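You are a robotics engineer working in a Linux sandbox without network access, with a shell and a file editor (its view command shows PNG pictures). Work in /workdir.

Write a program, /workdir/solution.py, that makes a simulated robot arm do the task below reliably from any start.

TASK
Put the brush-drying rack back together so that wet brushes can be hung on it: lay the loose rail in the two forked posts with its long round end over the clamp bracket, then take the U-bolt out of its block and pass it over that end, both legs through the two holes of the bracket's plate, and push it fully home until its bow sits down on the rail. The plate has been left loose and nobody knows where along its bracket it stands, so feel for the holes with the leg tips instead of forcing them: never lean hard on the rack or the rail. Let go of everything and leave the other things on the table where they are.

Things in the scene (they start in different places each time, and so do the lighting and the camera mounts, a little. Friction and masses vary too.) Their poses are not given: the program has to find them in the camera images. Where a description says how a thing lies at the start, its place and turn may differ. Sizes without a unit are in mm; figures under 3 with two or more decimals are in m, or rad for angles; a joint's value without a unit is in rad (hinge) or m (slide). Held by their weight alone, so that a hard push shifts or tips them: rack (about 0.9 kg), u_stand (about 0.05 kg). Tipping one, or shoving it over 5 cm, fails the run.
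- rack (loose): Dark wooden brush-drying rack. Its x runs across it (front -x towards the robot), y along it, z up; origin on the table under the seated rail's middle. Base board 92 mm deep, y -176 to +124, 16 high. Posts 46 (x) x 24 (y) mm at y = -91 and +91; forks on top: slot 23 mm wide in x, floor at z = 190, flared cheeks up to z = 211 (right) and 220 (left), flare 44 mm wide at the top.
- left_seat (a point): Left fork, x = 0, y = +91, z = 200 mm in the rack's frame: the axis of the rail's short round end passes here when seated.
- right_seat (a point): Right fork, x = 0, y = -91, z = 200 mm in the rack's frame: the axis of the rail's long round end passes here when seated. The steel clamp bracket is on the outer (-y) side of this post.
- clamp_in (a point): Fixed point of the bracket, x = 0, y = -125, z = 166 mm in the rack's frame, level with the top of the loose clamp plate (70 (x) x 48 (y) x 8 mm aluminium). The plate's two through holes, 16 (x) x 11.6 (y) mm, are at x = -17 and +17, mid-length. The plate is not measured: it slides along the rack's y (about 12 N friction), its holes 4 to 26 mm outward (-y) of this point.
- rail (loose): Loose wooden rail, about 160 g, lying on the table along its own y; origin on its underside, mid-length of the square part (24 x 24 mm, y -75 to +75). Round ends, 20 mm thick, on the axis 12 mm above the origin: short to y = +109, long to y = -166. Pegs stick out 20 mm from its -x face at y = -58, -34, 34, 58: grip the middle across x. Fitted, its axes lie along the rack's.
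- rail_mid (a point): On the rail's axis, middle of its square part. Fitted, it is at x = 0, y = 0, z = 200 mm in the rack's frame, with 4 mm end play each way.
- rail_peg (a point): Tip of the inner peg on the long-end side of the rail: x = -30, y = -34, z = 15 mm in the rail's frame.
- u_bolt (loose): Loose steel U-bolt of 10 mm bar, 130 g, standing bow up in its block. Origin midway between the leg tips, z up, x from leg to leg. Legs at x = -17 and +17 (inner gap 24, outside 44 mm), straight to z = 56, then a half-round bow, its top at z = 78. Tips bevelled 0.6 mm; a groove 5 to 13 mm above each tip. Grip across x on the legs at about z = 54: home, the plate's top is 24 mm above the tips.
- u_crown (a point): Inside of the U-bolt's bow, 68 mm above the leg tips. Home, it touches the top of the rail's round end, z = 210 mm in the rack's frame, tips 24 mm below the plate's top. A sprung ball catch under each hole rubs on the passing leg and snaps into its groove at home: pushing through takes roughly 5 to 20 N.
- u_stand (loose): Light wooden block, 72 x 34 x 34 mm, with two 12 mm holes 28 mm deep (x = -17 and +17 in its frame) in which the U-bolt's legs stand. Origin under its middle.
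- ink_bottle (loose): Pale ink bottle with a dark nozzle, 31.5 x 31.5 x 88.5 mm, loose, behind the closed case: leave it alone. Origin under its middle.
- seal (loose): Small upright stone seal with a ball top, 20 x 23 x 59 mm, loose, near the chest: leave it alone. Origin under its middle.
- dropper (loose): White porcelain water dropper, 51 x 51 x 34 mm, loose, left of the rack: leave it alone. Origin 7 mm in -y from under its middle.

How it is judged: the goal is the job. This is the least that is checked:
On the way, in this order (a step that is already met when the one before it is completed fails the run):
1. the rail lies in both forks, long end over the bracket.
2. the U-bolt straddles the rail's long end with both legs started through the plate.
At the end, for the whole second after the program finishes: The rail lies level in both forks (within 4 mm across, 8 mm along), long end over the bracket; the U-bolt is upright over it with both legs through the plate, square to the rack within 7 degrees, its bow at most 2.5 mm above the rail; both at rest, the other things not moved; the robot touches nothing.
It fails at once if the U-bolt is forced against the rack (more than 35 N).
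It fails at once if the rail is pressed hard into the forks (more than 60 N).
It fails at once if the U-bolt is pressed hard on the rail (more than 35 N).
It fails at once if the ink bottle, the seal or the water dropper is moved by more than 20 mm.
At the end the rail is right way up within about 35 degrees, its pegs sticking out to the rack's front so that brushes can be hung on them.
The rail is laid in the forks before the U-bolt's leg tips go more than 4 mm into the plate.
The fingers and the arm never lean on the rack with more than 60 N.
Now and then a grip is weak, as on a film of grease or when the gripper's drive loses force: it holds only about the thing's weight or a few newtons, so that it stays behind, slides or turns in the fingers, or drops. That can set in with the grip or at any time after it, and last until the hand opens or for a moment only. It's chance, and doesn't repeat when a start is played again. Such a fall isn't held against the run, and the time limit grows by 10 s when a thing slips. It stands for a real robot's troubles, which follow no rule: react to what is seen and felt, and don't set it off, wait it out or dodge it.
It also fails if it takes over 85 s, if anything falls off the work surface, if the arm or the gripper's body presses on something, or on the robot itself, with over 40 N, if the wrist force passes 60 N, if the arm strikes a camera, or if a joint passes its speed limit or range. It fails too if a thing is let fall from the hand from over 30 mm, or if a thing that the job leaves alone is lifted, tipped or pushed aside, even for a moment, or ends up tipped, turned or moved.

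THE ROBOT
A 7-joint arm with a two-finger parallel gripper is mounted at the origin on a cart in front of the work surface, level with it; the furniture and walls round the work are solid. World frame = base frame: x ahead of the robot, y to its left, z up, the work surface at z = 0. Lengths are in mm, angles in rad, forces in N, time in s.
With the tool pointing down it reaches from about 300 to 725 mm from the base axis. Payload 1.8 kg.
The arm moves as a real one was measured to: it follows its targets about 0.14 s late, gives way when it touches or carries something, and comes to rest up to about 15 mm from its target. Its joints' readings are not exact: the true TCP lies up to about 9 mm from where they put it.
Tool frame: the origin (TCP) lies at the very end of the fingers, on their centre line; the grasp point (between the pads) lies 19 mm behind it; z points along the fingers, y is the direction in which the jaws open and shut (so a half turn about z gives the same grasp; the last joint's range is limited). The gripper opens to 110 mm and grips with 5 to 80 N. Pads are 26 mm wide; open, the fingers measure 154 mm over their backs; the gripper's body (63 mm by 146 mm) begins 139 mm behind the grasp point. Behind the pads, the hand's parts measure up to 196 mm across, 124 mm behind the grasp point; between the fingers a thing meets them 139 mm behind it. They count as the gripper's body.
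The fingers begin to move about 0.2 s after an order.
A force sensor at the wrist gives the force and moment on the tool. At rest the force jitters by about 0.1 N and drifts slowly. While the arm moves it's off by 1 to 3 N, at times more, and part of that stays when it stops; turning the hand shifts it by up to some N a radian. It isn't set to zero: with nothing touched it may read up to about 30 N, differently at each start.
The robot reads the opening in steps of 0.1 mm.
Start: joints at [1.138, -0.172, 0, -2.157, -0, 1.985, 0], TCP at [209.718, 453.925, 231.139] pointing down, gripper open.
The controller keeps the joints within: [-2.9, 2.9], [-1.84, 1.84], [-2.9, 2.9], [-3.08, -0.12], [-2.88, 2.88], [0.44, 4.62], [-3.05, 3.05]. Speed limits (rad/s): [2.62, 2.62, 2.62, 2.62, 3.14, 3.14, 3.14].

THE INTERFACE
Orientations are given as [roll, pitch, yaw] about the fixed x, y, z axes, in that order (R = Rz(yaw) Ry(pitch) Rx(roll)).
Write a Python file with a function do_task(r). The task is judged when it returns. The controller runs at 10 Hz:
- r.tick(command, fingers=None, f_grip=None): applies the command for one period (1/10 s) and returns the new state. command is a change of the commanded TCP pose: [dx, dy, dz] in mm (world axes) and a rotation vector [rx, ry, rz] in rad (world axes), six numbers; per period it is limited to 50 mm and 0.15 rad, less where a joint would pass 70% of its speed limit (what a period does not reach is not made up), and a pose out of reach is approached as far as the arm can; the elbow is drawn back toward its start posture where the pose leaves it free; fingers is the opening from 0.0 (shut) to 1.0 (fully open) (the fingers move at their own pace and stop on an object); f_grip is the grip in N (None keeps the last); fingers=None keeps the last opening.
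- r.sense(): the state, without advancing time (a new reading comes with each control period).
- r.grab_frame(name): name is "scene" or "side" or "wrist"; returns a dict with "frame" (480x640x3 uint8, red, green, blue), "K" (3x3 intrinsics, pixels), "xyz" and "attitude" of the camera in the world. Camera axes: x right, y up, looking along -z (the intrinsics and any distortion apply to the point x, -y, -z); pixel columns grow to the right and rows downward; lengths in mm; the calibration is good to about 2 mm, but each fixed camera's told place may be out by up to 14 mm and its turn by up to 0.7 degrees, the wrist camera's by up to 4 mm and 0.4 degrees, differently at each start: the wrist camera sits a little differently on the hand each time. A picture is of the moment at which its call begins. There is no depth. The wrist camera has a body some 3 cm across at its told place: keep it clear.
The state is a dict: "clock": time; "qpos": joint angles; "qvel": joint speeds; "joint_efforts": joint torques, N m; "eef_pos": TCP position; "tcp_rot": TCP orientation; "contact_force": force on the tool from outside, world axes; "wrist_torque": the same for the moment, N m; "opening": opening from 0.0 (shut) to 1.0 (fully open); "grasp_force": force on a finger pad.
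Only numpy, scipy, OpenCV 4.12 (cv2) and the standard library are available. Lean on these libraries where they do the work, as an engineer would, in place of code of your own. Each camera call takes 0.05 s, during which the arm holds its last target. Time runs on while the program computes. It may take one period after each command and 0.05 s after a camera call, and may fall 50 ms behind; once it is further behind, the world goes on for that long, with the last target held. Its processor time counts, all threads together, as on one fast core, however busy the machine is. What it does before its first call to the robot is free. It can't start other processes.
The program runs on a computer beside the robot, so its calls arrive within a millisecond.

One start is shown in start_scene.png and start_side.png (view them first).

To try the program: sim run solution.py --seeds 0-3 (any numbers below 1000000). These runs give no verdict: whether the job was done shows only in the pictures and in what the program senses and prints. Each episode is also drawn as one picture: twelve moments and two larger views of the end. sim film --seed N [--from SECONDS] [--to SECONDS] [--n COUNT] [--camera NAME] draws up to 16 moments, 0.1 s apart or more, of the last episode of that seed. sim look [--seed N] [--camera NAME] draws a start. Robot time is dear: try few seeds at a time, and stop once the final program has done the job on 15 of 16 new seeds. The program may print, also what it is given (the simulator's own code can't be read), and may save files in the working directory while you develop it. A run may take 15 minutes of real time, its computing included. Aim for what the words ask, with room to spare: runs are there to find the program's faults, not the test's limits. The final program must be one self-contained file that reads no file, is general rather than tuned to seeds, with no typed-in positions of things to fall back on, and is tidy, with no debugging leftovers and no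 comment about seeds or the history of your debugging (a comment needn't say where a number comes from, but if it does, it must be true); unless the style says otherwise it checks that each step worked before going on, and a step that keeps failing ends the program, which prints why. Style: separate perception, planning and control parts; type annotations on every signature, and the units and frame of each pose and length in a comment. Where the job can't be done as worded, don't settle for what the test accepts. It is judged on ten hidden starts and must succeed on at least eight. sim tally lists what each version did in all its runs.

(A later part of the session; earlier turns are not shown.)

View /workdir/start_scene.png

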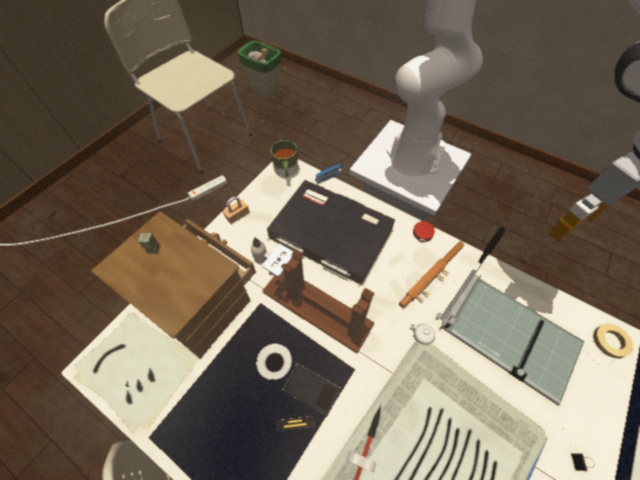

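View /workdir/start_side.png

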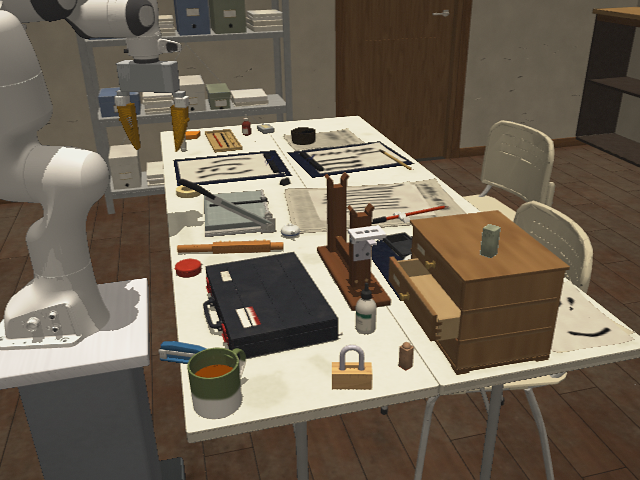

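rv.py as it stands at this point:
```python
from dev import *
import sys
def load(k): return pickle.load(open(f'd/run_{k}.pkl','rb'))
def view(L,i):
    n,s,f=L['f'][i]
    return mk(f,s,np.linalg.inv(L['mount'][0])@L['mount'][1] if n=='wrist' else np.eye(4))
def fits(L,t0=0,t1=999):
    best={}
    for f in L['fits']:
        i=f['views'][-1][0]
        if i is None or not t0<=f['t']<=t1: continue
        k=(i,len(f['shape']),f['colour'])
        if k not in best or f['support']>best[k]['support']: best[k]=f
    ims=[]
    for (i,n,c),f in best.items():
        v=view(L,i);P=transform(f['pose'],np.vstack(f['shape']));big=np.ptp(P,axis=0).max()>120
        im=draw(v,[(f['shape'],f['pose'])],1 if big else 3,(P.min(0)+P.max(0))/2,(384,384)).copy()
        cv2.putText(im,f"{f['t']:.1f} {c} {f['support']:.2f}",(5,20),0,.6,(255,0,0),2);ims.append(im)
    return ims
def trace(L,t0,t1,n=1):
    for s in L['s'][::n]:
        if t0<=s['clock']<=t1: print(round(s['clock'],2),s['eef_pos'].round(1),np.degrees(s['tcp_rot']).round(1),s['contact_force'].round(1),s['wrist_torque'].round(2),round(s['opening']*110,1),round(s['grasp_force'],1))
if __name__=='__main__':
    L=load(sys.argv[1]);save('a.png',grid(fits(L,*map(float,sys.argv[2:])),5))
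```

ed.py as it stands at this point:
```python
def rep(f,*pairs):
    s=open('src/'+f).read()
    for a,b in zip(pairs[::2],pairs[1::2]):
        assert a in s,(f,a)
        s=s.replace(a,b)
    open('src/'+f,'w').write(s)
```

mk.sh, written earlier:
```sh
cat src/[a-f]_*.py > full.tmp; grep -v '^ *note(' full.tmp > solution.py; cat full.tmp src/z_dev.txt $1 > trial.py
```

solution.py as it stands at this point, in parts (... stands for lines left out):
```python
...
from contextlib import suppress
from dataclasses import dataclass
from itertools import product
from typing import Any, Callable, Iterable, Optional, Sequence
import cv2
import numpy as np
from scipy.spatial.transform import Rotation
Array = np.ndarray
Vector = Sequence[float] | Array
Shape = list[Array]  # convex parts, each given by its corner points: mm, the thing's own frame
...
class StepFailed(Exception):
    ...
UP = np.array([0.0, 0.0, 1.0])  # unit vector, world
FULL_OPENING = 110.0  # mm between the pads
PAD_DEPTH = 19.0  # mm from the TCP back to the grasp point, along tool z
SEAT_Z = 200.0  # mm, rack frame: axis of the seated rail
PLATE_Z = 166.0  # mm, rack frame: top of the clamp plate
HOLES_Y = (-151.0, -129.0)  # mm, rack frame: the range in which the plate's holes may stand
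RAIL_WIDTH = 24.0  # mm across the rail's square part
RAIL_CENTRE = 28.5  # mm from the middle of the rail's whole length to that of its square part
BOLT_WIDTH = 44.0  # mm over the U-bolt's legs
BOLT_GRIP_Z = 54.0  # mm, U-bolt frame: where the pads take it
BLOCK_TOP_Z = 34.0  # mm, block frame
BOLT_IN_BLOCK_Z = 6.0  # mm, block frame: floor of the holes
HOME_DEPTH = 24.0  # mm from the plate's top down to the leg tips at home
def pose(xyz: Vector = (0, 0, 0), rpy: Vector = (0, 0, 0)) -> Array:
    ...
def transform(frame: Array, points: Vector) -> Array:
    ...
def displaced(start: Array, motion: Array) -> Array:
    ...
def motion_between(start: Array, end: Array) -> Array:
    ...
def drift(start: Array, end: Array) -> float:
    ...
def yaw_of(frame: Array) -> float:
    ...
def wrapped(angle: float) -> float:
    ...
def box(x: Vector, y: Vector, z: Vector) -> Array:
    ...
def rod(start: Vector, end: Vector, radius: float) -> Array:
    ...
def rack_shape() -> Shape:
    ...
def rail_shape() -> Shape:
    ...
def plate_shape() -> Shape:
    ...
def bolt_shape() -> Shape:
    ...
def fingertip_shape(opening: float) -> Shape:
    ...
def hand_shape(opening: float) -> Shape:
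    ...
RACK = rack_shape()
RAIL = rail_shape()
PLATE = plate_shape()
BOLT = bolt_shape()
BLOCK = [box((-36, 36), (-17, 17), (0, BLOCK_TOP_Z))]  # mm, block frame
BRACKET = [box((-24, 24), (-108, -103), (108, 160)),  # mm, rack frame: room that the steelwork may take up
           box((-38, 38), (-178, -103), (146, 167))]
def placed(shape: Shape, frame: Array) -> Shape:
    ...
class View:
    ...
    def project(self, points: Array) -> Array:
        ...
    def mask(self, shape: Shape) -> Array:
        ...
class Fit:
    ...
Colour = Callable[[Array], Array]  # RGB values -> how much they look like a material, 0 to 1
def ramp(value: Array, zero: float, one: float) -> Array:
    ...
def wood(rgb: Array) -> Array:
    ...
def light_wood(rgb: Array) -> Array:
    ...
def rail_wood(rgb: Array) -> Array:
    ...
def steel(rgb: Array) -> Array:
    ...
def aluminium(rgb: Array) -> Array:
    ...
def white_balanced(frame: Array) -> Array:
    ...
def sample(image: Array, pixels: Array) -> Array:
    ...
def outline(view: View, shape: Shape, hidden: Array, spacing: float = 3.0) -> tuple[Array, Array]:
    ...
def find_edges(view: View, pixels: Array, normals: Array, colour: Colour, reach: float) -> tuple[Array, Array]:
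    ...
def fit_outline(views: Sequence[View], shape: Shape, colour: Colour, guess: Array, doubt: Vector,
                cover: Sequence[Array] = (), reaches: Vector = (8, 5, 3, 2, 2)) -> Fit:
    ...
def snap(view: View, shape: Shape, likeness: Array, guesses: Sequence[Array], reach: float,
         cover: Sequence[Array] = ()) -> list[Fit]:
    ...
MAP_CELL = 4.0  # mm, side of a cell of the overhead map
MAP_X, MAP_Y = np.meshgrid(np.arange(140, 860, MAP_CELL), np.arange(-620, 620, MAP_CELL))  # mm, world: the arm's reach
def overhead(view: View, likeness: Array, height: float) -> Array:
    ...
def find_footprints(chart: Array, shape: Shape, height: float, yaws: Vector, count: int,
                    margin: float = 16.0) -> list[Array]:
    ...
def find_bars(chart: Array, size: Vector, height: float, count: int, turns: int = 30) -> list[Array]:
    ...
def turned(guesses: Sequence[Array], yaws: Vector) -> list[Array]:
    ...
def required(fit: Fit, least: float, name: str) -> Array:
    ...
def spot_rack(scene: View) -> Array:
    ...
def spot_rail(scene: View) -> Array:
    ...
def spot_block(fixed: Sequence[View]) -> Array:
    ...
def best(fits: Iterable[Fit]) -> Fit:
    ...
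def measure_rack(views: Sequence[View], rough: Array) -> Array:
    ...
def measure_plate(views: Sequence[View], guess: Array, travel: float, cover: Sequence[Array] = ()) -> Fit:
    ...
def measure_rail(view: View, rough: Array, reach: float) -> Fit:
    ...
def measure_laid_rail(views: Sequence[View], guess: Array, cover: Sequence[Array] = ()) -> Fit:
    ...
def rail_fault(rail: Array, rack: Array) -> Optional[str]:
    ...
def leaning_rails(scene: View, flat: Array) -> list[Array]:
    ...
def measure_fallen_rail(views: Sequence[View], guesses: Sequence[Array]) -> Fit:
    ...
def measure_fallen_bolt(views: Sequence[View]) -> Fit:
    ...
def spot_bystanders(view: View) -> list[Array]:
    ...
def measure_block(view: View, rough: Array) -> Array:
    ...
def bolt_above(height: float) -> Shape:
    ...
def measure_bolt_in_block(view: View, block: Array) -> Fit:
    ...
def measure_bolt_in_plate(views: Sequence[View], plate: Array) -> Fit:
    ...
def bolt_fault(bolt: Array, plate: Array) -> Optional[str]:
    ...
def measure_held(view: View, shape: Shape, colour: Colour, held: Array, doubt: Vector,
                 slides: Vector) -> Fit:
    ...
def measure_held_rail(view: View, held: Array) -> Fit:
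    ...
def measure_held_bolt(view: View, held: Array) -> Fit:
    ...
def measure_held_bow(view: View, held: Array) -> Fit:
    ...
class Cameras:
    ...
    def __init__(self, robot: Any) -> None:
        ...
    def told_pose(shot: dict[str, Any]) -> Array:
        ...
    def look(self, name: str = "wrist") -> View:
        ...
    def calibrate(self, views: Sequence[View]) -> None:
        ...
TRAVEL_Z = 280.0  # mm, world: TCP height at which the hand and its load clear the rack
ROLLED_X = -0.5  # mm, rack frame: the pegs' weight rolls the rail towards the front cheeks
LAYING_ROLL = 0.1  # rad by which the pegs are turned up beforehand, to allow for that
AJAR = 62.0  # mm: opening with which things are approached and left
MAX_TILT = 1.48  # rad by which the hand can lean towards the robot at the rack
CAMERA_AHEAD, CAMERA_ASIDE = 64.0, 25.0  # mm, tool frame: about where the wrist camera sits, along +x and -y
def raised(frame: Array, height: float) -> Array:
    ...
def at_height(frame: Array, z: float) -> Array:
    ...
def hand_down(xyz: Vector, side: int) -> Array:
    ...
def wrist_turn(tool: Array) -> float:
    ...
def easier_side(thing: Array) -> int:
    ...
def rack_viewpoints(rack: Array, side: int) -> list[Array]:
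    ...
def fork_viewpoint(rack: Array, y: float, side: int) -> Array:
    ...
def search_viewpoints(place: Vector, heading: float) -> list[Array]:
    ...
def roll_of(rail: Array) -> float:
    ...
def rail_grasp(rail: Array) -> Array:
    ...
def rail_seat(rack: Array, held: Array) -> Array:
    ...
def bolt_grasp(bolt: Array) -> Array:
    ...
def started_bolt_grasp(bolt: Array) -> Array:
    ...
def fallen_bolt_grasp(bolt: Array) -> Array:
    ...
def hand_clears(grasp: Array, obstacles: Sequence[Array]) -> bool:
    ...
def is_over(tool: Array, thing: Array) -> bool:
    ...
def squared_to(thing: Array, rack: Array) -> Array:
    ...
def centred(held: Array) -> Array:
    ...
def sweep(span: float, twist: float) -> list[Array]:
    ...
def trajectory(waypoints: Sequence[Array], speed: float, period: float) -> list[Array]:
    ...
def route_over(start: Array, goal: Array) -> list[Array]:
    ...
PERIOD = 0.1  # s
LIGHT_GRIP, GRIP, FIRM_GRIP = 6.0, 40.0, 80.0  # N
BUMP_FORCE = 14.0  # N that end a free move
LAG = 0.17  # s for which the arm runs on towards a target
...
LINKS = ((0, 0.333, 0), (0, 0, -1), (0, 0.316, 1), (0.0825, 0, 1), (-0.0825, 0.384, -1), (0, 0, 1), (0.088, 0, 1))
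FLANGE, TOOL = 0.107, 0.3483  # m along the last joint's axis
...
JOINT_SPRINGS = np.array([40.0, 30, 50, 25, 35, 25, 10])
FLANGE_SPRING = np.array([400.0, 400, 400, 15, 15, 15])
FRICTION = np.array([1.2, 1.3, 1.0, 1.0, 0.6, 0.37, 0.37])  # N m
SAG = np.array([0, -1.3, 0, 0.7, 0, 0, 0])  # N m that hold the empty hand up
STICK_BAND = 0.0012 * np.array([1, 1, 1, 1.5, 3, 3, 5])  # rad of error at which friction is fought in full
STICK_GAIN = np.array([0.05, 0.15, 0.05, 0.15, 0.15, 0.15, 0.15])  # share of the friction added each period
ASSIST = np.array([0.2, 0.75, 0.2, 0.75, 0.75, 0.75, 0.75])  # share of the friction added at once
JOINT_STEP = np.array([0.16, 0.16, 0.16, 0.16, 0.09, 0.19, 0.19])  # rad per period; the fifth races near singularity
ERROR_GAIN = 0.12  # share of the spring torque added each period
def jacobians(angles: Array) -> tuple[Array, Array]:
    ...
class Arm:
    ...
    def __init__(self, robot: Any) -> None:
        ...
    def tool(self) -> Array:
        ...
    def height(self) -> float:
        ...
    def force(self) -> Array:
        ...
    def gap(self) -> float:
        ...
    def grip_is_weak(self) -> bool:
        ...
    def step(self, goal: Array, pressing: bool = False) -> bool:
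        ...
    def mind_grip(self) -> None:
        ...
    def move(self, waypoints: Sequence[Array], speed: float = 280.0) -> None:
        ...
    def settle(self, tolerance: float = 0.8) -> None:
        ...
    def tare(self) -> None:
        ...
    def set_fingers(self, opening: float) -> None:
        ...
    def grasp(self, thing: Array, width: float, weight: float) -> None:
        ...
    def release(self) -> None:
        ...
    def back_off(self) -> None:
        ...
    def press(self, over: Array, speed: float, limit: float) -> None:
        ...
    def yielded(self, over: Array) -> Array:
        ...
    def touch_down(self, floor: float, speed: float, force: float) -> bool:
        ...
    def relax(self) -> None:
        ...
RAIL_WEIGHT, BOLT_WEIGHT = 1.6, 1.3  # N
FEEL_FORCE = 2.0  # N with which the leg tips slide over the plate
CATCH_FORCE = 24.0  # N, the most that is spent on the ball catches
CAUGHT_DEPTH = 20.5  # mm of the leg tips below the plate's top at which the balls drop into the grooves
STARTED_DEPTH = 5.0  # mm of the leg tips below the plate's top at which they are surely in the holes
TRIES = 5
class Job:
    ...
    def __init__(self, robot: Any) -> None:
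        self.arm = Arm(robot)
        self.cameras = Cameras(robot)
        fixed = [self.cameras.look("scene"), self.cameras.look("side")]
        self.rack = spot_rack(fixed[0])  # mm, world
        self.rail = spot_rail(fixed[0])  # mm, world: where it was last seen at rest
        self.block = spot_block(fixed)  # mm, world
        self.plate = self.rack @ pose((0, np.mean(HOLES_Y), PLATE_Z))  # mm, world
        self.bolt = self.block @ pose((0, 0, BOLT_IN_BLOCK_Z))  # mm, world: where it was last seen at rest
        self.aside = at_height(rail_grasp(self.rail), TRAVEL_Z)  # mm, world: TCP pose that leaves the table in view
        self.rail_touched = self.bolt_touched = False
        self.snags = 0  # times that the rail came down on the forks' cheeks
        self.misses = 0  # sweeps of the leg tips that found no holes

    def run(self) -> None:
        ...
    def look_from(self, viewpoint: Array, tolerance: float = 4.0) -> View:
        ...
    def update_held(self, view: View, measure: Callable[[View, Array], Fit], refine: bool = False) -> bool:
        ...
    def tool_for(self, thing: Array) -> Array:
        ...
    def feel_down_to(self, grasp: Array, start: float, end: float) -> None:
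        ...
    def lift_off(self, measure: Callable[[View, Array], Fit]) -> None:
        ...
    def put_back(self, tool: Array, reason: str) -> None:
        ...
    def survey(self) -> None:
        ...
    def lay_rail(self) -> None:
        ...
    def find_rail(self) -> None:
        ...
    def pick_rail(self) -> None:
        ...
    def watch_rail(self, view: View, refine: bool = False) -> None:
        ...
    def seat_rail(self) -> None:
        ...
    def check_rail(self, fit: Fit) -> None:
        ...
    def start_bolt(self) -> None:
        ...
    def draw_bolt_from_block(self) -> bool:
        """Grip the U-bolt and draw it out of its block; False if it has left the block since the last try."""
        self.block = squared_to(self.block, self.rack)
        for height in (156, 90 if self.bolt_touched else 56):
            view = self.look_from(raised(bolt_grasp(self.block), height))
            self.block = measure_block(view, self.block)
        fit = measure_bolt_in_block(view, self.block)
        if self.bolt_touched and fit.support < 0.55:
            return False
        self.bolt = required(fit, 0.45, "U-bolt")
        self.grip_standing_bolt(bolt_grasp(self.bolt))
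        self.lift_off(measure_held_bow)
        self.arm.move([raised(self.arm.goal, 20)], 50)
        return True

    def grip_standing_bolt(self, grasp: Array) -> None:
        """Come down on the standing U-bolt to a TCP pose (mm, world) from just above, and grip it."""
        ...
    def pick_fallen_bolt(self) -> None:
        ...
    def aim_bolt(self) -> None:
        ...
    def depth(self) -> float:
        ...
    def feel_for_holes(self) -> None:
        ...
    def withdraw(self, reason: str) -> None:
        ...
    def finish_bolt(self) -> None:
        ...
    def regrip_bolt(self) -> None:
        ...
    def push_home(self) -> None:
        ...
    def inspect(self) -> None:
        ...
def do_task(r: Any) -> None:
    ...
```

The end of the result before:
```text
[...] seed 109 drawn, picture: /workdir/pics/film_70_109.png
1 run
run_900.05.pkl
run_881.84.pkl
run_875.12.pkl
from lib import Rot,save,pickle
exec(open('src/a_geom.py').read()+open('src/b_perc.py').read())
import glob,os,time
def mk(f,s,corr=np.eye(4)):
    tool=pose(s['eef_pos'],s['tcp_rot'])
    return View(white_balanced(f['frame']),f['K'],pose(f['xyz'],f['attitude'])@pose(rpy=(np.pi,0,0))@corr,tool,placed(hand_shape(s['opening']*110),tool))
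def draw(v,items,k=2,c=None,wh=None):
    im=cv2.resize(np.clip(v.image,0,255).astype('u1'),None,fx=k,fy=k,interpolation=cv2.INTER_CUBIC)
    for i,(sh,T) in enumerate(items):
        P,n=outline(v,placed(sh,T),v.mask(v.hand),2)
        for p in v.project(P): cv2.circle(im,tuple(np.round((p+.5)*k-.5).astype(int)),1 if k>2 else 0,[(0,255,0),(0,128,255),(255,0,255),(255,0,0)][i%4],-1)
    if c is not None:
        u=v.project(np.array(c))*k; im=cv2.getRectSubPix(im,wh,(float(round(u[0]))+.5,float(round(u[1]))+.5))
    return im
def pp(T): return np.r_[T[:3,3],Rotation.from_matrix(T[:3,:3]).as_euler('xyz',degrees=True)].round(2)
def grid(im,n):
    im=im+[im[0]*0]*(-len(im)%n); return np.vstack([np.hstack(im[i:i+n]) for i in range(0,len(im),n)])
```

```bash
cd /workdir && md5sum solution.py && cat > k.py <<'E'
from rv import *
np.set_printoptions(suppress=True,linewidth=200)
L=load('900.05'); trace(L,35.9,37.3)
ims=[]
for i,(n,s,f) in enumerate(L['f']):
    print(i,n,round(s['clock'],1),s['eef_pos'].round())
    if s['clock']>32 and n=='wrist': ims.append(f['frame'])
sd=[f for n,s,f in L['f'] if n=='side'][0]['frame']
ims=ims[:2]+[cv2.resize(sd[200:400,330:597],(640,480),interpolation=cv2.INTER_CUBIC),L['f'][3][2]['frame']]
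save('a.png',grid([(255*(i/255.)**.65).astype('u1') for i in ims],2))
E
python3 k.py; grep -n "def hand_shape" -A16 src/*.py
```

View /workdir/a.png

```text
6d2d53315bc849fc6cd7deda43ce4480  solution.py
35.95 [ 595.4 -264.5   94.6] [-179.5    0.5 -100.7] [-2.9  1.9 -6. ] [0.07 0.42 0.02] 62.0 0.5
36.1 [ 595.4 -264.4   94.5] [-179.5    0.6 -100.7] [-2.8  1.3 -5.7] [0.03 0.41 0.01] 62.0 0.5
36.2 [ 595.4 -264.2   94.4] [-179.5    0.7 -100.7] [-3.2  1.4 -5.8] [-0.01  0.43  0.  ] 62.0 0.5
36.3 [ 595.3 -264.1   92.9] [-179.5    0.7 -100.7] [-2.9  0.8 -4.1] [-0.03  0.51  0.  ] 62.0 0.7
36.4 [ 595.7 -264.6   89.1] [-179.4    0.6 -100.7] [-3.6  0.9 -1.2] [-0.13  0.62 -0.01] 62.0 1.8
36.5 [ 596.2 -265.7   84.4] [-179.2    0.3 -100.5] [-3.1 -0.6 -2.1] [-0.4   0.28 -0.05] 62.0 1.0
36.6 [ 597.5 -267.4   77.8] [-178.9   -0.  -100.3] [-2.4 -1.3 -2.5] [-0.42  0.19 -0.05] 62.0 1.4
36.7 [ 596.9 -266.9   69.8] [-179.    -0.1 -100.3] [-7.4 -0.2  5.2] [-0.37  0.87 -0.1 ] 62.0 5.3
36.8 [ 595.8 -267.3   66.5] [-179.    -0.1 -100.3] [-6.9  0.6  4.1] [-0.16  0.85 -0.02] 61.9 4.2
36.9 [ 595.8 -267.6   64.4] [-178.9   -0.1 -100.3] [-8.5  1.8  8.2] [0.01 1.08 0.01] 61.9 6.0
37.0 [ 595.9 -267.9   65.3] [-178.9   -0.2 -100.3] [-6.2  1.6  0.2] [-0.17  0.99 -0.04] 61.9 4.3
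37.1 [ 594.6 -267.4   70.1] [-179.3   -0.1 -100.2] [-2.7  0.6 -7.3] [-0.38  0.34 -0.07] 62.0 0.9
37.2 [ 596.  -267.    78.5] [-179.3    0.1 -100.2] [ -2.8   0.3 -10.2] [-0.53  0.31 -0.1 ] 62.0 1.2
37.3 [ 596.5 -267.6   92. ] [-179.5    0.1 -100.1] [-2.1  1.2 -7.3] [-0.11  0.12 -0.01] 62.0 0.3
0 wrist 0.0 [210. 454. 231.]
1 scene 0.1 [210. 454. 231.]
2 side 0.1 [210. 454. 231.]
3 wrist 3.3 [616.  60. 301.]
4 wrist 5.0 [ 598. -113.  279.]
5 wrist 8.5 [432. 213. 154.]
6 wrist 9.8 [431. 202.  47.]
7 wrist 12.5 [432. 202.  25.]
8 wrist 15.2 [432. 200.  75.]
9 wrist 15.8 [428. 199.  57.]
10 wrist 20.2 [431. 201.  26.]
11 wrist 21.5 [430. 199. 286.]
12 wrist 24.1 [618.  67. 283.]
13 wrist 24.9 [618.  68. 239.]
14 wrist 29.9 [645.  65. 286.]
15 wrist 34.8 [ 589. -256.  192.]
16 wrist 36.0 [ 595. -264.   95.]
17 wrist 38.2 [ 596. -263.  195.]
18 wrist 39.2 [ 595. -264.   95.]
19 side 40.3 [ 596. -268.   66.]
src/a_geom.py:145:def hand_shape(opening: float) -> Shape:
src/a_geom.py-146-    """The fingers and the gripper's body, a little oversize (mm, tool frame), at an opening (mm)."""
src/a_geom.py-147-    profile = ((-1, 2), (2, 2), (26, -40), (46, -100), (50, -160), (-1, -160))
src/a_geom.py-148-    fingers = [np.array([(x, side * (opening / 2 + y), z) for y, z in profile for x in (-15, 15)])
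src/a_geom.py-149-               for side in (-1, 1)]
src/a_geom.py-150-    return fingers + [box((-33, 33), (-98, 98), (-200, -172))]
src/a_geom.py-151-
src/a_geom.py-152-
src/a_geom.py-153-RACK = rack_shape()
src/a_geom.py-154-RAIL = rail_shape()
src/a_geom.py-155-PLATE = plate_shape()
src/a_geom.py-156-BOLT = bolt_shape()
src/a_geom.py-157-BLOCK = [box((-36, 36), (-17, 17), (0, BLOCK_TOP_Z))]  # mm, block frame
src/a_geom.py-158-BRACKET = [box((-24, 24), (-108, -103), (108, 160)),  # mm, rack frame: room that the steelwork may take up
src/a_geom.py-159-           box((-38, 38), (-178, -103), (146, 167))]
src/a_geom.py-160-
src/a_geom.py-161-
```

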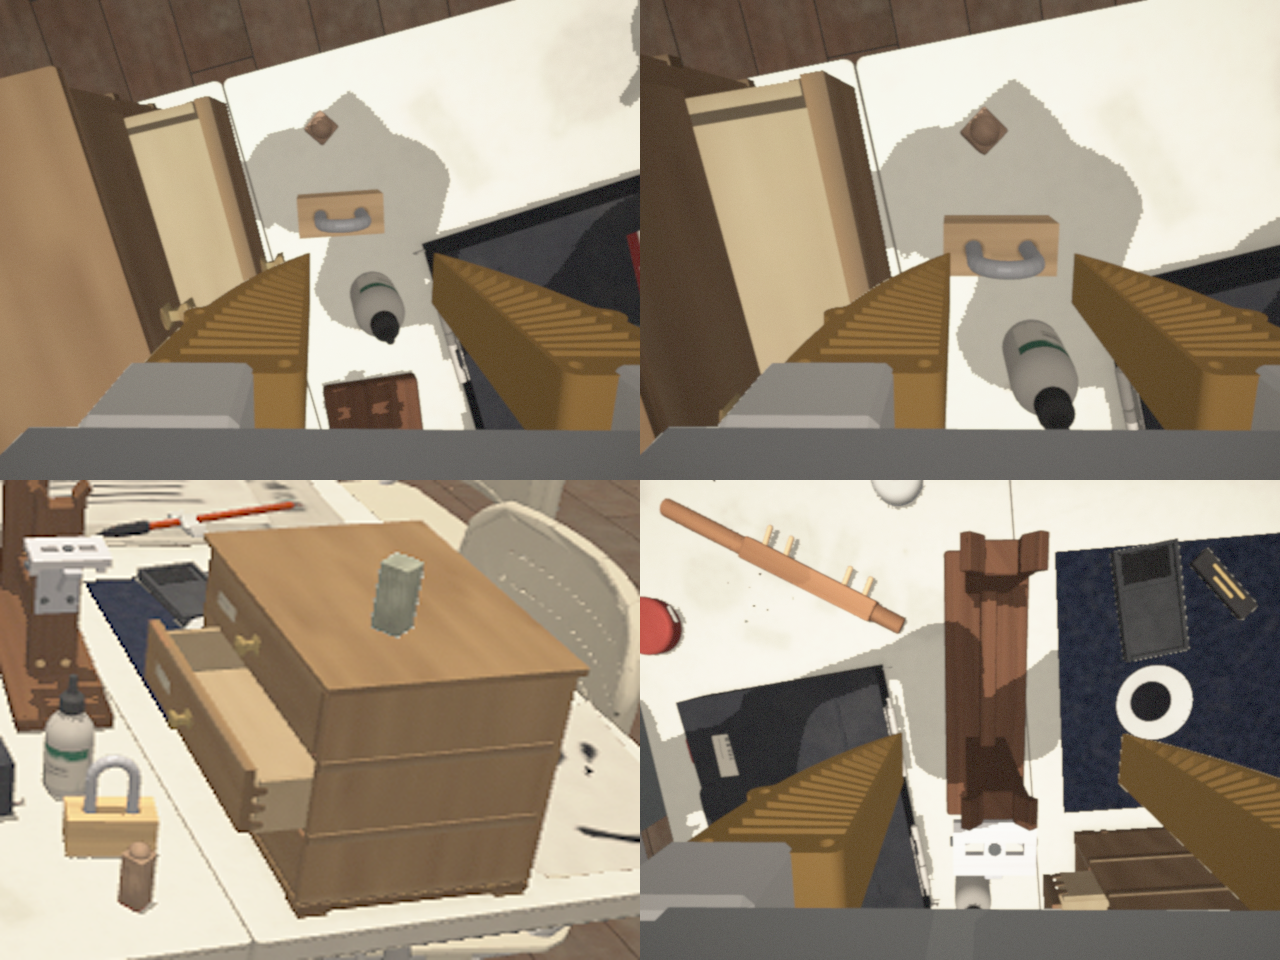

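```bash
cd /workdir && cat > k.py <<'E'
from rv import *
np.set_printoptions(suppress=True,linewidth=200,precision=1)
L=load('900.05')
def tri(vs,ps):
    A=[];b=[]
    for v,p in zip(vs,ps):
        d=v.camera[:3,:3]@np.linalg.solve(v.K if hasattr(v,'K') else v.intrinsics,[p[0],p[1],1]);d/=np.linalg.norm(d)
        M=np.eye(3)-np.outer(d,d);A.append(M);b.append(M@v.camera[:3,3])
    return np.linalg.lstsq(np.vstack(A),np.hstack(b),rcond=None)[0]
a,b,s=view(L,15),view(L,16),view(L,2)
print('drawer front top corner',tri([a,b],[(211,96),(822-640,72)]))
print('knob',tri([a,s],[(281,259),(330+173*267/640,200+(718-480)*200/480)]))
print('bolt top',tri([a,s],[(343,226),(330+112*267/640,200+(760-480)*200/480)]))
ims=[]
for p in sorted(glob.glob('d/run_*.pkl')):
    L=pickle.load(open(p,'rb'))
    F=[f for f in L['fits'] if len(f['shape'])==1 and np.allclose(np.ptp(f['shape'][0],axis=0)[:2],(72,34)) and f['t']>10]
    if F:
        print(p,pp(F[-1]['pose']))
        v=view(L,F[0]['views'][0][0])
        X,Y=np.meshgrid(np.arange(500,740,.75),np.arange(-140,-380,-.75))
        uv=v.project(np.stack([X,Y,0*X+85],-1).reshape(-1,3)).reshape(*X.shape,2).astype('f4')
        im=cv2.remap(np.clip(v.image,0,255).astype('u1'),uv[...,0],uv[...,1],1); im=(255*(im/255.)**.7).astype('u1')
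        cv2.putText(im,p[6:12],(5,20),0,.6,(255,0,0),2);ims.append(im)
save('a.png',grid(ims,5))
E
python3 k.py
```

View /workdir/a.png

```text
drawer front top corner [ 649.  -365.   160.4]
knob [ 639.4 -257.   111.7]
bolt top [ 591.3 -262.4   81.2]
d/run_871.64.pkl [ 491.7 -330.6    3.6    0.3   -0.6  -20.9]
d/run_873.56.pkl [ 435.6 -374.6    3.4    0.2   -0.9   -0.7]
d/run_874.44.pkl [ 461.5 -322.     4.2    0.2   -0.3    3.9]
d/run_875.12.pkl [ 496.  -284.     5.1    0.4   -1.     1.3]
d/run_877.45.pkl [ 424.1 -348.5    4.1    0.2   -0.6  -10. ]
d/run_879.36.pkl [ 498.1 -300.     3.5   -0.    -0.6  -13.8]
d/run_880.49.pkl [ 476.9 -271.5    4.     0.1   -0.7    3.8]
d/run_881.84.pkl [ 525.8 -285.1    2.9    0.1   -0.7   10.3]
d/run_887.71.pkl [ 440.6 -312.3    4.6    0.5   -1.   -10.7]
d/run_888.34.pkl [ 492.3 -364.3    4.8    0.5   -0.7   -1.3]
d/run_891.02.pkl [ 507.5 -338.9    4.    -0.3   -1.    20.5]
d/run_892.64.pkl [ 581.1 -341.7    5.4    0.2   -0.4    0.7]
d/run_898.28.pkl [ 519.1 -354.     3.6    0.2   -0.6   13.8]
d/run_898.44.pkl [ 554.7 -310.7    4.5    0.6   -0.5  -16.6]
d/run_900.05.pkl [ 596.1 -265.5    4.7    0.5   -0.7  -10.5]
d/run_902.54.pkl [ 521.4 -283.7    5.3    0.2   -0.4   20.8]
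d/run_907.32.pkl [ 490.9 -290.4    4.5    0.3   -0.4  -19.8]
d/run_907.35.pkl [ 431.8 -355.     2.9    0.1   -0.5    6.4]
```

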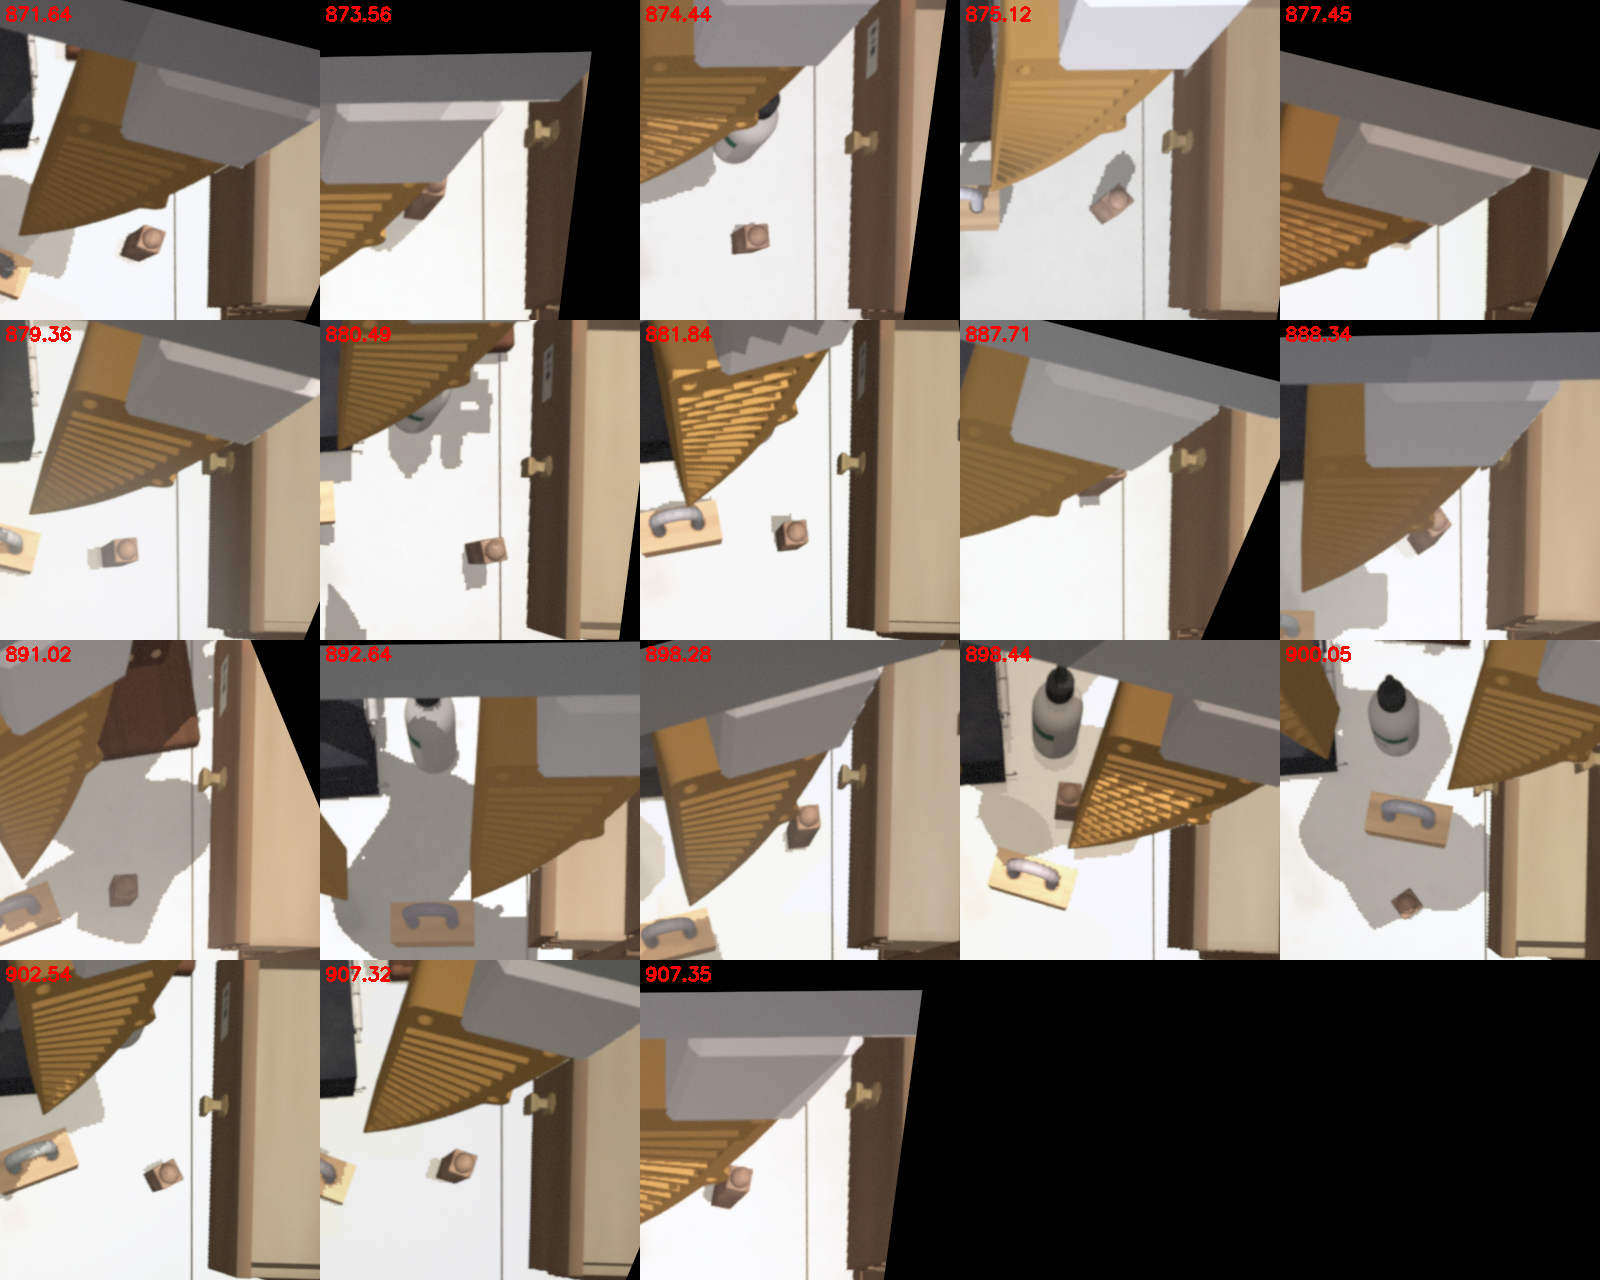

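```bash
cd /workdir && cp solution.py solution_v_15of16.bak && python3 - <<'E'
from ed import rep
rep('src/f_job.py','''        self.bolt = required(fit, 0.45, "U-bolt")
        self.grip_standing_bolt(bolt_grasp(self.bolt))
''','''        self.bolt = required(fit, 0.45, "U-bolt")
        self.arm.opening = BOLT_WIDTH + 2 * self.pad_room  # the block may stand close beside furniture
        try:
            self.grip_standing_bolt(bolt_grasp(self.bolt))
        except StepFailed:
            self.pad_room /= 2
            raise
''')
rep('src/f_job.py','''        self.misses = 0  # sweeps of the leg tips that found no holes
''','''        self.misses = 0  # sweeps of the leg tips that found no holes
        self.pad_room = 4.0  # mm between each pad and the U-bolt on the way down to its block; less after a bump
''')
E
cat > only_bolt.py <<'E'
def _run(self):
    self.survey(); self.arm.opening=AJAR
    for i in range(3):
        try: self.draw_bolt_from_block(); break
        except StepFailed as f: note('fail',str(f),self.arm.tool)
    raise StepFailed('probe over')
Job.run=_run
E
sh mk.sh only_bolt.py && sim run trial.py --seeds 109 2>&1 | tail -20; python3 -c "
from rv import *
np.set_printoptions(suppress=True,linewidth=200)
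L=load('900.05');t=[s['clock'] for s in L['s'] if s['eef_pos'][2]<92][0];trace(L,t-.3,t+7)"
```

```text
seed 109: ran (19.94 s, 0.34 s of it while the program computed)
  peaks (forces smoothed over 0.04 s; joint_speed as a share of its limit): {'wrist_N': 17.63, 'joint_speed': 0.39}
  printed:
    5.1 plate [  -0.8 -141.1  172.    -0.    -0.    -0. ] 0.98
    11.1 bolt [-0.2  0.   6.  -0.7 -0.   0.2] 0.81
    12.1 fail the hand met something in its way [ 592.2 -268.3   64.1 -179.5   -0.2 -100.2]
    14.3 bolt [-0.   0.1  6.  -0.7  0.   0.2] 0.83
    15.3 fail the hand met something in its way [ 592.  -268.4   63.7 -179.4   -0.2 -100.4]
    17.7 bolt [-0.   0.1  6.  -0.7 -0.   0. ] 0.83
    18.6 fail the hand met something in its way [ 592.3 -268.    64.5 -179.4   -0.1 -100.5]
    Stopped: probe over.
    log 900.05
seed 109 drawn, picture: /workdir/pics/film_71_109.png
1 run
10.34 [ 593.2 -258.1  157.6] [-178.9    0.6 -103.1] [-2.   1.1 -3.6] [0.11 0.08 0.  ] 62.0 0.0
10.44 [ 594.1 -260.7  132.1] [-179.     0.4 -102. ] [-1.3 -0.7 -6.4] [0.08 0.05 0.01] 62.0 0.0
10.54 [ 594.3 -262.9  107.7] [-179.4    0.3 -101.2] [-2.4  0.7 -5.6] [0.07 0.05 0.02] 62.0 0.0
10.64 [ 593.6 -264.    91.9] [-179.9    0.3 -100.9] [-4.4  0.5 -2.9] [-0.36  0.89 -0.03] 62.0 2.6
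10.74 [ 592.  -265.1   89.2] [ 179.9    0.4 -101.1] [-3.7  0.9 -4.9] [-0.11  0.49  0.01] 62.0 0.8
10.84 [ 593.1 -265.5   91.9] [-179.8    0.4 -100.9] [-2.9  0.8 -5.1] [-0.11  0.36 -0.01] 62.0 0.5
10.94 [ 594.6 -264.9   94.7] [-179.6    0.5 -100.8] [-4.1  1.  -4.9] [-0.12  0.88 -0.  ] 62.0 1.3
11.04 [ 594.6 -264.8   94.7] [-179.6    0.6 -100.8] [-3.9  1.1 -5.2] [-0.11  0.73 -0.  ] 62.0 1.1
11.19 [ 594.6 -264.8   94.7] [-179.6    0.7 -100.7] [-3.8  0.8 -5.1] [-0.12  0.72 -0.  ] 62.0 1.1
11.29 [ 594.5 -264.8   94.6] [-179.6    0.7 -100.7] [-3.7  0.8 -5. ] [-0.16  0.71 -0.01] 62.0 1.1
11.39 [ 594.7 -265.    93.6] [-179.6    0.6 -100.6] [-4.8  1.6 -2.9] [-0.04  1.08  0.03] 62.0 1.9
11.49 [ 594.2 -265.2   90.1] [-179.6    0.5 -100.4] [-7.  -0.2  0.1] [-0.46  1.49 -0.05] 62.0 3.5
11.59 [ 595.  -268.6   84.8] [-179.3   -0.  -100.3] [-2.2  0.1 -3.7] [-0.15  0.08 -0.01] 62.0 0.1
11.69 [ 596.4 -268.6   76.1] [-179.1   -0.2 -100.2] [-5.2 -1.2 -1.4] [-0.58  0.58 -0.09] 62.0 2.6
11.79 [ 593.8 -268.3   67.4] [-179.4   -0.2 -100.2] [-6.  -0.6 -0.9] [-0.52  0.97 -0.07] 62.0 3.5
11.89 [ 592.1 -268.2   63.4] [-179.6   -0.1 -100.2] [-10.    2.1   6.7] [0.18 1.42 0.05] 61.9 6.4
11.99 [ 592.3 -268.1   63.2] [-179.5   -0.1 -100.3] [-11.6   2.    8.2] [0.1  1.86 0.03] 61.9 7.7
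12.09 [ 592.2 -268.3   64.1] [-179.5   -0.2 -100.2] [-7.1  0.1 -1.9] [-0.07  1.18 -0.03] 61.9 3.6
12.19 [ 592.8 -268.1   68.5] [-179.5   -0.1 -100.1] [-2.7 -0.8 -6.9] [-0.71  0.42 -0.12] 62.0 1.5
12.29 [ 595.4 -268.3   77.2] [-179.4   -0.1 -100.1] [-2.6 -1.2 -8.4] [-1.05  0.4  -0.16] 62.0 2.1
12.39 [ 596.6 -268.9   91.4] [-179.5   -0.  -100.1] [-1.9  1.5 -7.5] [-0.29  0.13 -0.04] 62.0 0.6
12.49 [ 597.6 -267.3  113.3] [-179.6    0.2 -100.1] [-2.3  2.3 -7.6] [0.07 0.03 0.02] 62.0 0.0
12.59 [ 598.4 -264.7  141.7] [-179.6    0.4 -100.1] [-1.6  1.5 -5.5] [0.1  0.01 0.02] 62.0 0.0
12.69 [ 598.6 -262.8  171. ] [-179.4    0.6 -100.1] [-0.7  1.7 -3.9] [0.1  0.03 0.  ] 62.0 0.0
12.79 [ 598.3 -262.   193.6] [-179.1    0.7 -100. ] [-2.8  2.1 -2.1] [0.1  0.09 0.01] 62.0 0.0
12.89 [ 598.2 -262.1  204.1] [-178.8    0.7 -100. ] [-2.6  1.5 -2.9] [0.09 0.12 0.  ] 62.0 0.0
12.99 [ 598.  -262.2  203.9] [-178.8    0.8 -100.1] [-2.2  1.2 -4.4] [0.11 0.14 0.  ] 62.0 0.0
13.09 [ 596.9 -262.5  200. ] [-179.1    0.8 -100.1] [-2.   1.7 -4.2] [0.07 0.06 0.01] 62.0 0.0
13.19 [ 596.  -262.8  196.3] [-179.5    0.7 -100.2] [-1.7  1.3 -5.5] [0.06 0.04 0.02] 62.0 0.0
13.29 [ 595.6 -262.8  195.2] [-179.5    0.8 -100.3] [-2.1  1.9 -5. ] [0.09 0.07 0.01] 62.0 0.0
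13.44 [ 595.9 -263.7  195.1] [-179.4    0.7 -100.3] [-2.1  1.3 -4.3] [0.08 0.08 0.  ] 62.0 0.0
13.54 [ 597.3 -264.4  191.5] [-179.1    0.6 -100.4] [-2.4  1.3 -3.5] [0.05 0.06 0.01] 62.0 0.0
13.64 [ 598.4 -264.3  180.3] [-178.8    0.6 -100.3] [-1.5  2.6 -3.8] [0.07 0.08 0.01] 62.0 0.0
13.74 [ 599.  -263.9  160.1] [-178.8    0.6 -100.3] [-0.6  0.5 -3.4] [0.09 0.07 0.  ] 62.0 0.0
13.84 [ 598.8 -263.5  134.2] [-178.9    0.5 -100.3] [-2.7  0.4 -4. ] [0.09 0.05 0.01] 62.0 0.0
13.94 [ 597.6 -263.   109.3] [-179.3    0.5 -100.3] [-2.6  3.  -6.8] [0.09 0.06 0.01] 62.0 0.0
14.04 [ 594.2 -262.7   93.8] [-179.9    0.6 -100.4] [-7.4  1.7 -3.7] [-0.05  1.5   0.02] 62.0 3.4
14.14 [ 592.1 -263.9   91.8] [ 179.9    0.7 -100.5] [-3.6  1.9 -4.9] [0.07 0.56 0.02] 62.0 0.7
14.24 [ 593.2 -264.4   93.6] [-179.9    0.6 -100.5] [-3.2  1.2 -5. ] [-0.05  0.49  0.01] 62.0 0.6
14.39 [ 594.4 -264.2   95.4] [-179.7    0.6 -100.5] [-3.8  0.8 -5.3] [-0.11  0.65 -0.01] 62.0 1.0
14.49 [ 594.5 -264.4   95.2] [-179.6    0.6 -100.5] [-3.9  1.4 -4.5] [0.07 0.75 0.02] 62.0 1.2
14.59 [ 594.5 -264.4   93.5] [-179.5    0.5 -100.5] [-5.2  1.9 -2.5] [0.05 0.99 0.03] 62.0 1.8
14.69 [ 593.5 -265.3   90. ] [-179.4    0.3 -100.5] [-5.2  1.1 -1.7] [-0.23  0.9  -0.03] 62.0 2.0
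14.79 [ 594.3 -268.1   85. ] [-179.    -0.1 -100.4] [-3.5 -0.5 -2.7] [-0.67  0.26 -0.08] 62.0 1.0
14.89 [ 595.5 -268.5   76.7] [-178.9   -0.2 -100.3] [-3.  -1.  -2.9] [-0.6   0.17 -0.1 ] 62.0 1.2
14.99 [ 594.1 -268.2   67.2] [-179.2   -0.3 -100.3] [-6.  -0.4  0.1] [-0.68  1.09 -0.1 ] 62.0 4.1
15.09 [ 591.9 -268.3   63. ] [-179.5   -0.2 -100.4] [-9.9  2.2  7. ] [0.19 1.44 0.03] 61.9 6.3
15.19 [ 592.2 -268.3   62.8] [-179.5   -0.2 -100.4] [-12.2   1.6   9.3] [0.12 1.93 0.  ] 61.9 8.1
15.29 [ 592.  -268.4   63.7] [-179.4   -0.2 -100.4] [-6.5  1.1 -1.6] [-0.09  1.19 -0.04] 61.9 3.3
15.39 [ 592.6 -268.    68.4] [-179.4   -0.2 -100.3] [-2.5  0.1 -6.7] [-0.5   0.32 -0.08] 62.0 1.1
15.49 [ 595.1 -268.3   77.8] [-179.2   -0.2 -100.3] [-2.2 -1.9 -8. ] [-0.89  0.34 -0.15] 62.0 1.8
15.59 [ 595.9 -268.8   92.2] [-179.3   -0.1 -100.3] [-1.   1.3 -5.2] [-0.06  0.09 -0.  ] 62.0 0.2
15.69 [ 596.6 -267.4  114.3] [-179.5    0.1 -100.2] [-0.6  2.8 -6.3] [ 0.09  0.04 -0.  ] 62.0 0.0
15.79 [ 597.2 -265.6  142.6] [-179.6    0.2 -100.1] [-0.7  1.3 -6.3] [0.1  0.03 0.01] 62.0 0.0
15.89 [ 597.3 -264.4  171.6] [-179.4    0.3 -100. ] [-2.   0.9 -1.8] [0.09 0.04 0.01] 62.0 0.0
15.99 [ 597.  -263.9  193.8] [-179.2    0.3 -100. ] [-3.2  1.4 -3.3] [0.11 0.08 0.01] 62.0 0.0
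16.09 [ 597.2 -264.1  203.8] [-178.9    0.3 -100. ] [-2.5  1.2 -3. ] [0.11 0.11 0.  ] 62.0 0.0
16.19 [ 597.  -264.1  203.3] [-178.9    0.3 -100. ] [-2.7  1.7 -4.7] [0.12 0.11 0.  ] 62.0 0.0
16.29 [ 596.1 -264.1  199.6] [-179.2    0.4 -100. ] [-1.8  2.  -4.7] [ 0.1   0.06 -0.  ] 62.0 0.0
16.39 [ 595.3 -264.3  196. ] [-179.5    0.5 -100.1] [-2.2  1.7 -5.8] [0.09 0.04 0.01] 62.0 0.0
16.49 [ 594.9 -264.6  195.2] [-179.6    0.5 -100.2] [-2.2  1.8 -5.3] [0.09 0.08 0.01] 62.0 0.0
16.64 [ 595.6 -265.4  195.1] [-179.4    0.4 -100.3] [-1.9  1.3 -4. ] [0.09 0.07 0.01] 62.0 0.0
16.74 [ 596.9 -266.   191.4] [-179.1    0.4 -100.3] [-1.8  1.6 -2.1] [0.07 0.05 0.01] 62.0 0.0
16.84 [ 597.8 -265.7  180.1] [-178.9    0.3 -100.3] [-2.   1.3 -2.7] [0.08 0.08 0.  ] 62.0 0.0
16.94 [ 598.4 -265.2  159.9] [-178.8    0.3 -100.3] [-1.9  2.6 -4.8] [0.09 0.08 0.01] 62.0 0.0
17.04 [ 598.2 -264.6  134. ] [-179.     0.3 -100.2] [-1.5  1.1 -5.4] [0.1  0.06 0.01] 62.0 0.0
17.14 [ 597.1 -264.   109.2] [-179.3    0.3 -100.2] [-1.5  0.3 -7.1] [0.09 0.05 0.  ] 62.0 0.0
17.24 [ 594.  -263.4   93.2] [-179.9    0.4 -100.3] [-7.9 -0.3 -3.2] [-0.22  1.54  0.  ] 62.0 3.1
17.34 [ 592.  -264.5   90.9] [ 179.8    0.5 -100.4] [-4.2  1.5 -4.7] [0.05 0.58 0.02] 62.0 0.8
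17.44 [ 593.  -265.3   93.2] [-179.9    0.4 -100.5] [-2.7  1.2 -5.5] [-0.    0.31 -0.  ] 62.0 0.4
17.54 [ 594.4 -265.2   95.3] [-179.6    0.4 -100.4] [-4.   1.6 -4.7] [-0.    0.58  0.  ] 62.0 0.8
17.64 [ 594.4 -265.2   95.4] [-179.6    0.4 -100.4] [-3.4  1.5 -4.9] [-0.04  0.56  0.01] 62.0 0.8
Traceback (most recent call last):
  File "<stdin>", line 2, in <module>
  File "/workdir/ed.py", line 2, in rep
    s=open('src/'+f).read()
      ~~~~^^^^^^^^^^
FileNotFoundError: [Errno 2] No such file or directory: 'src/src/f_job.py'
```

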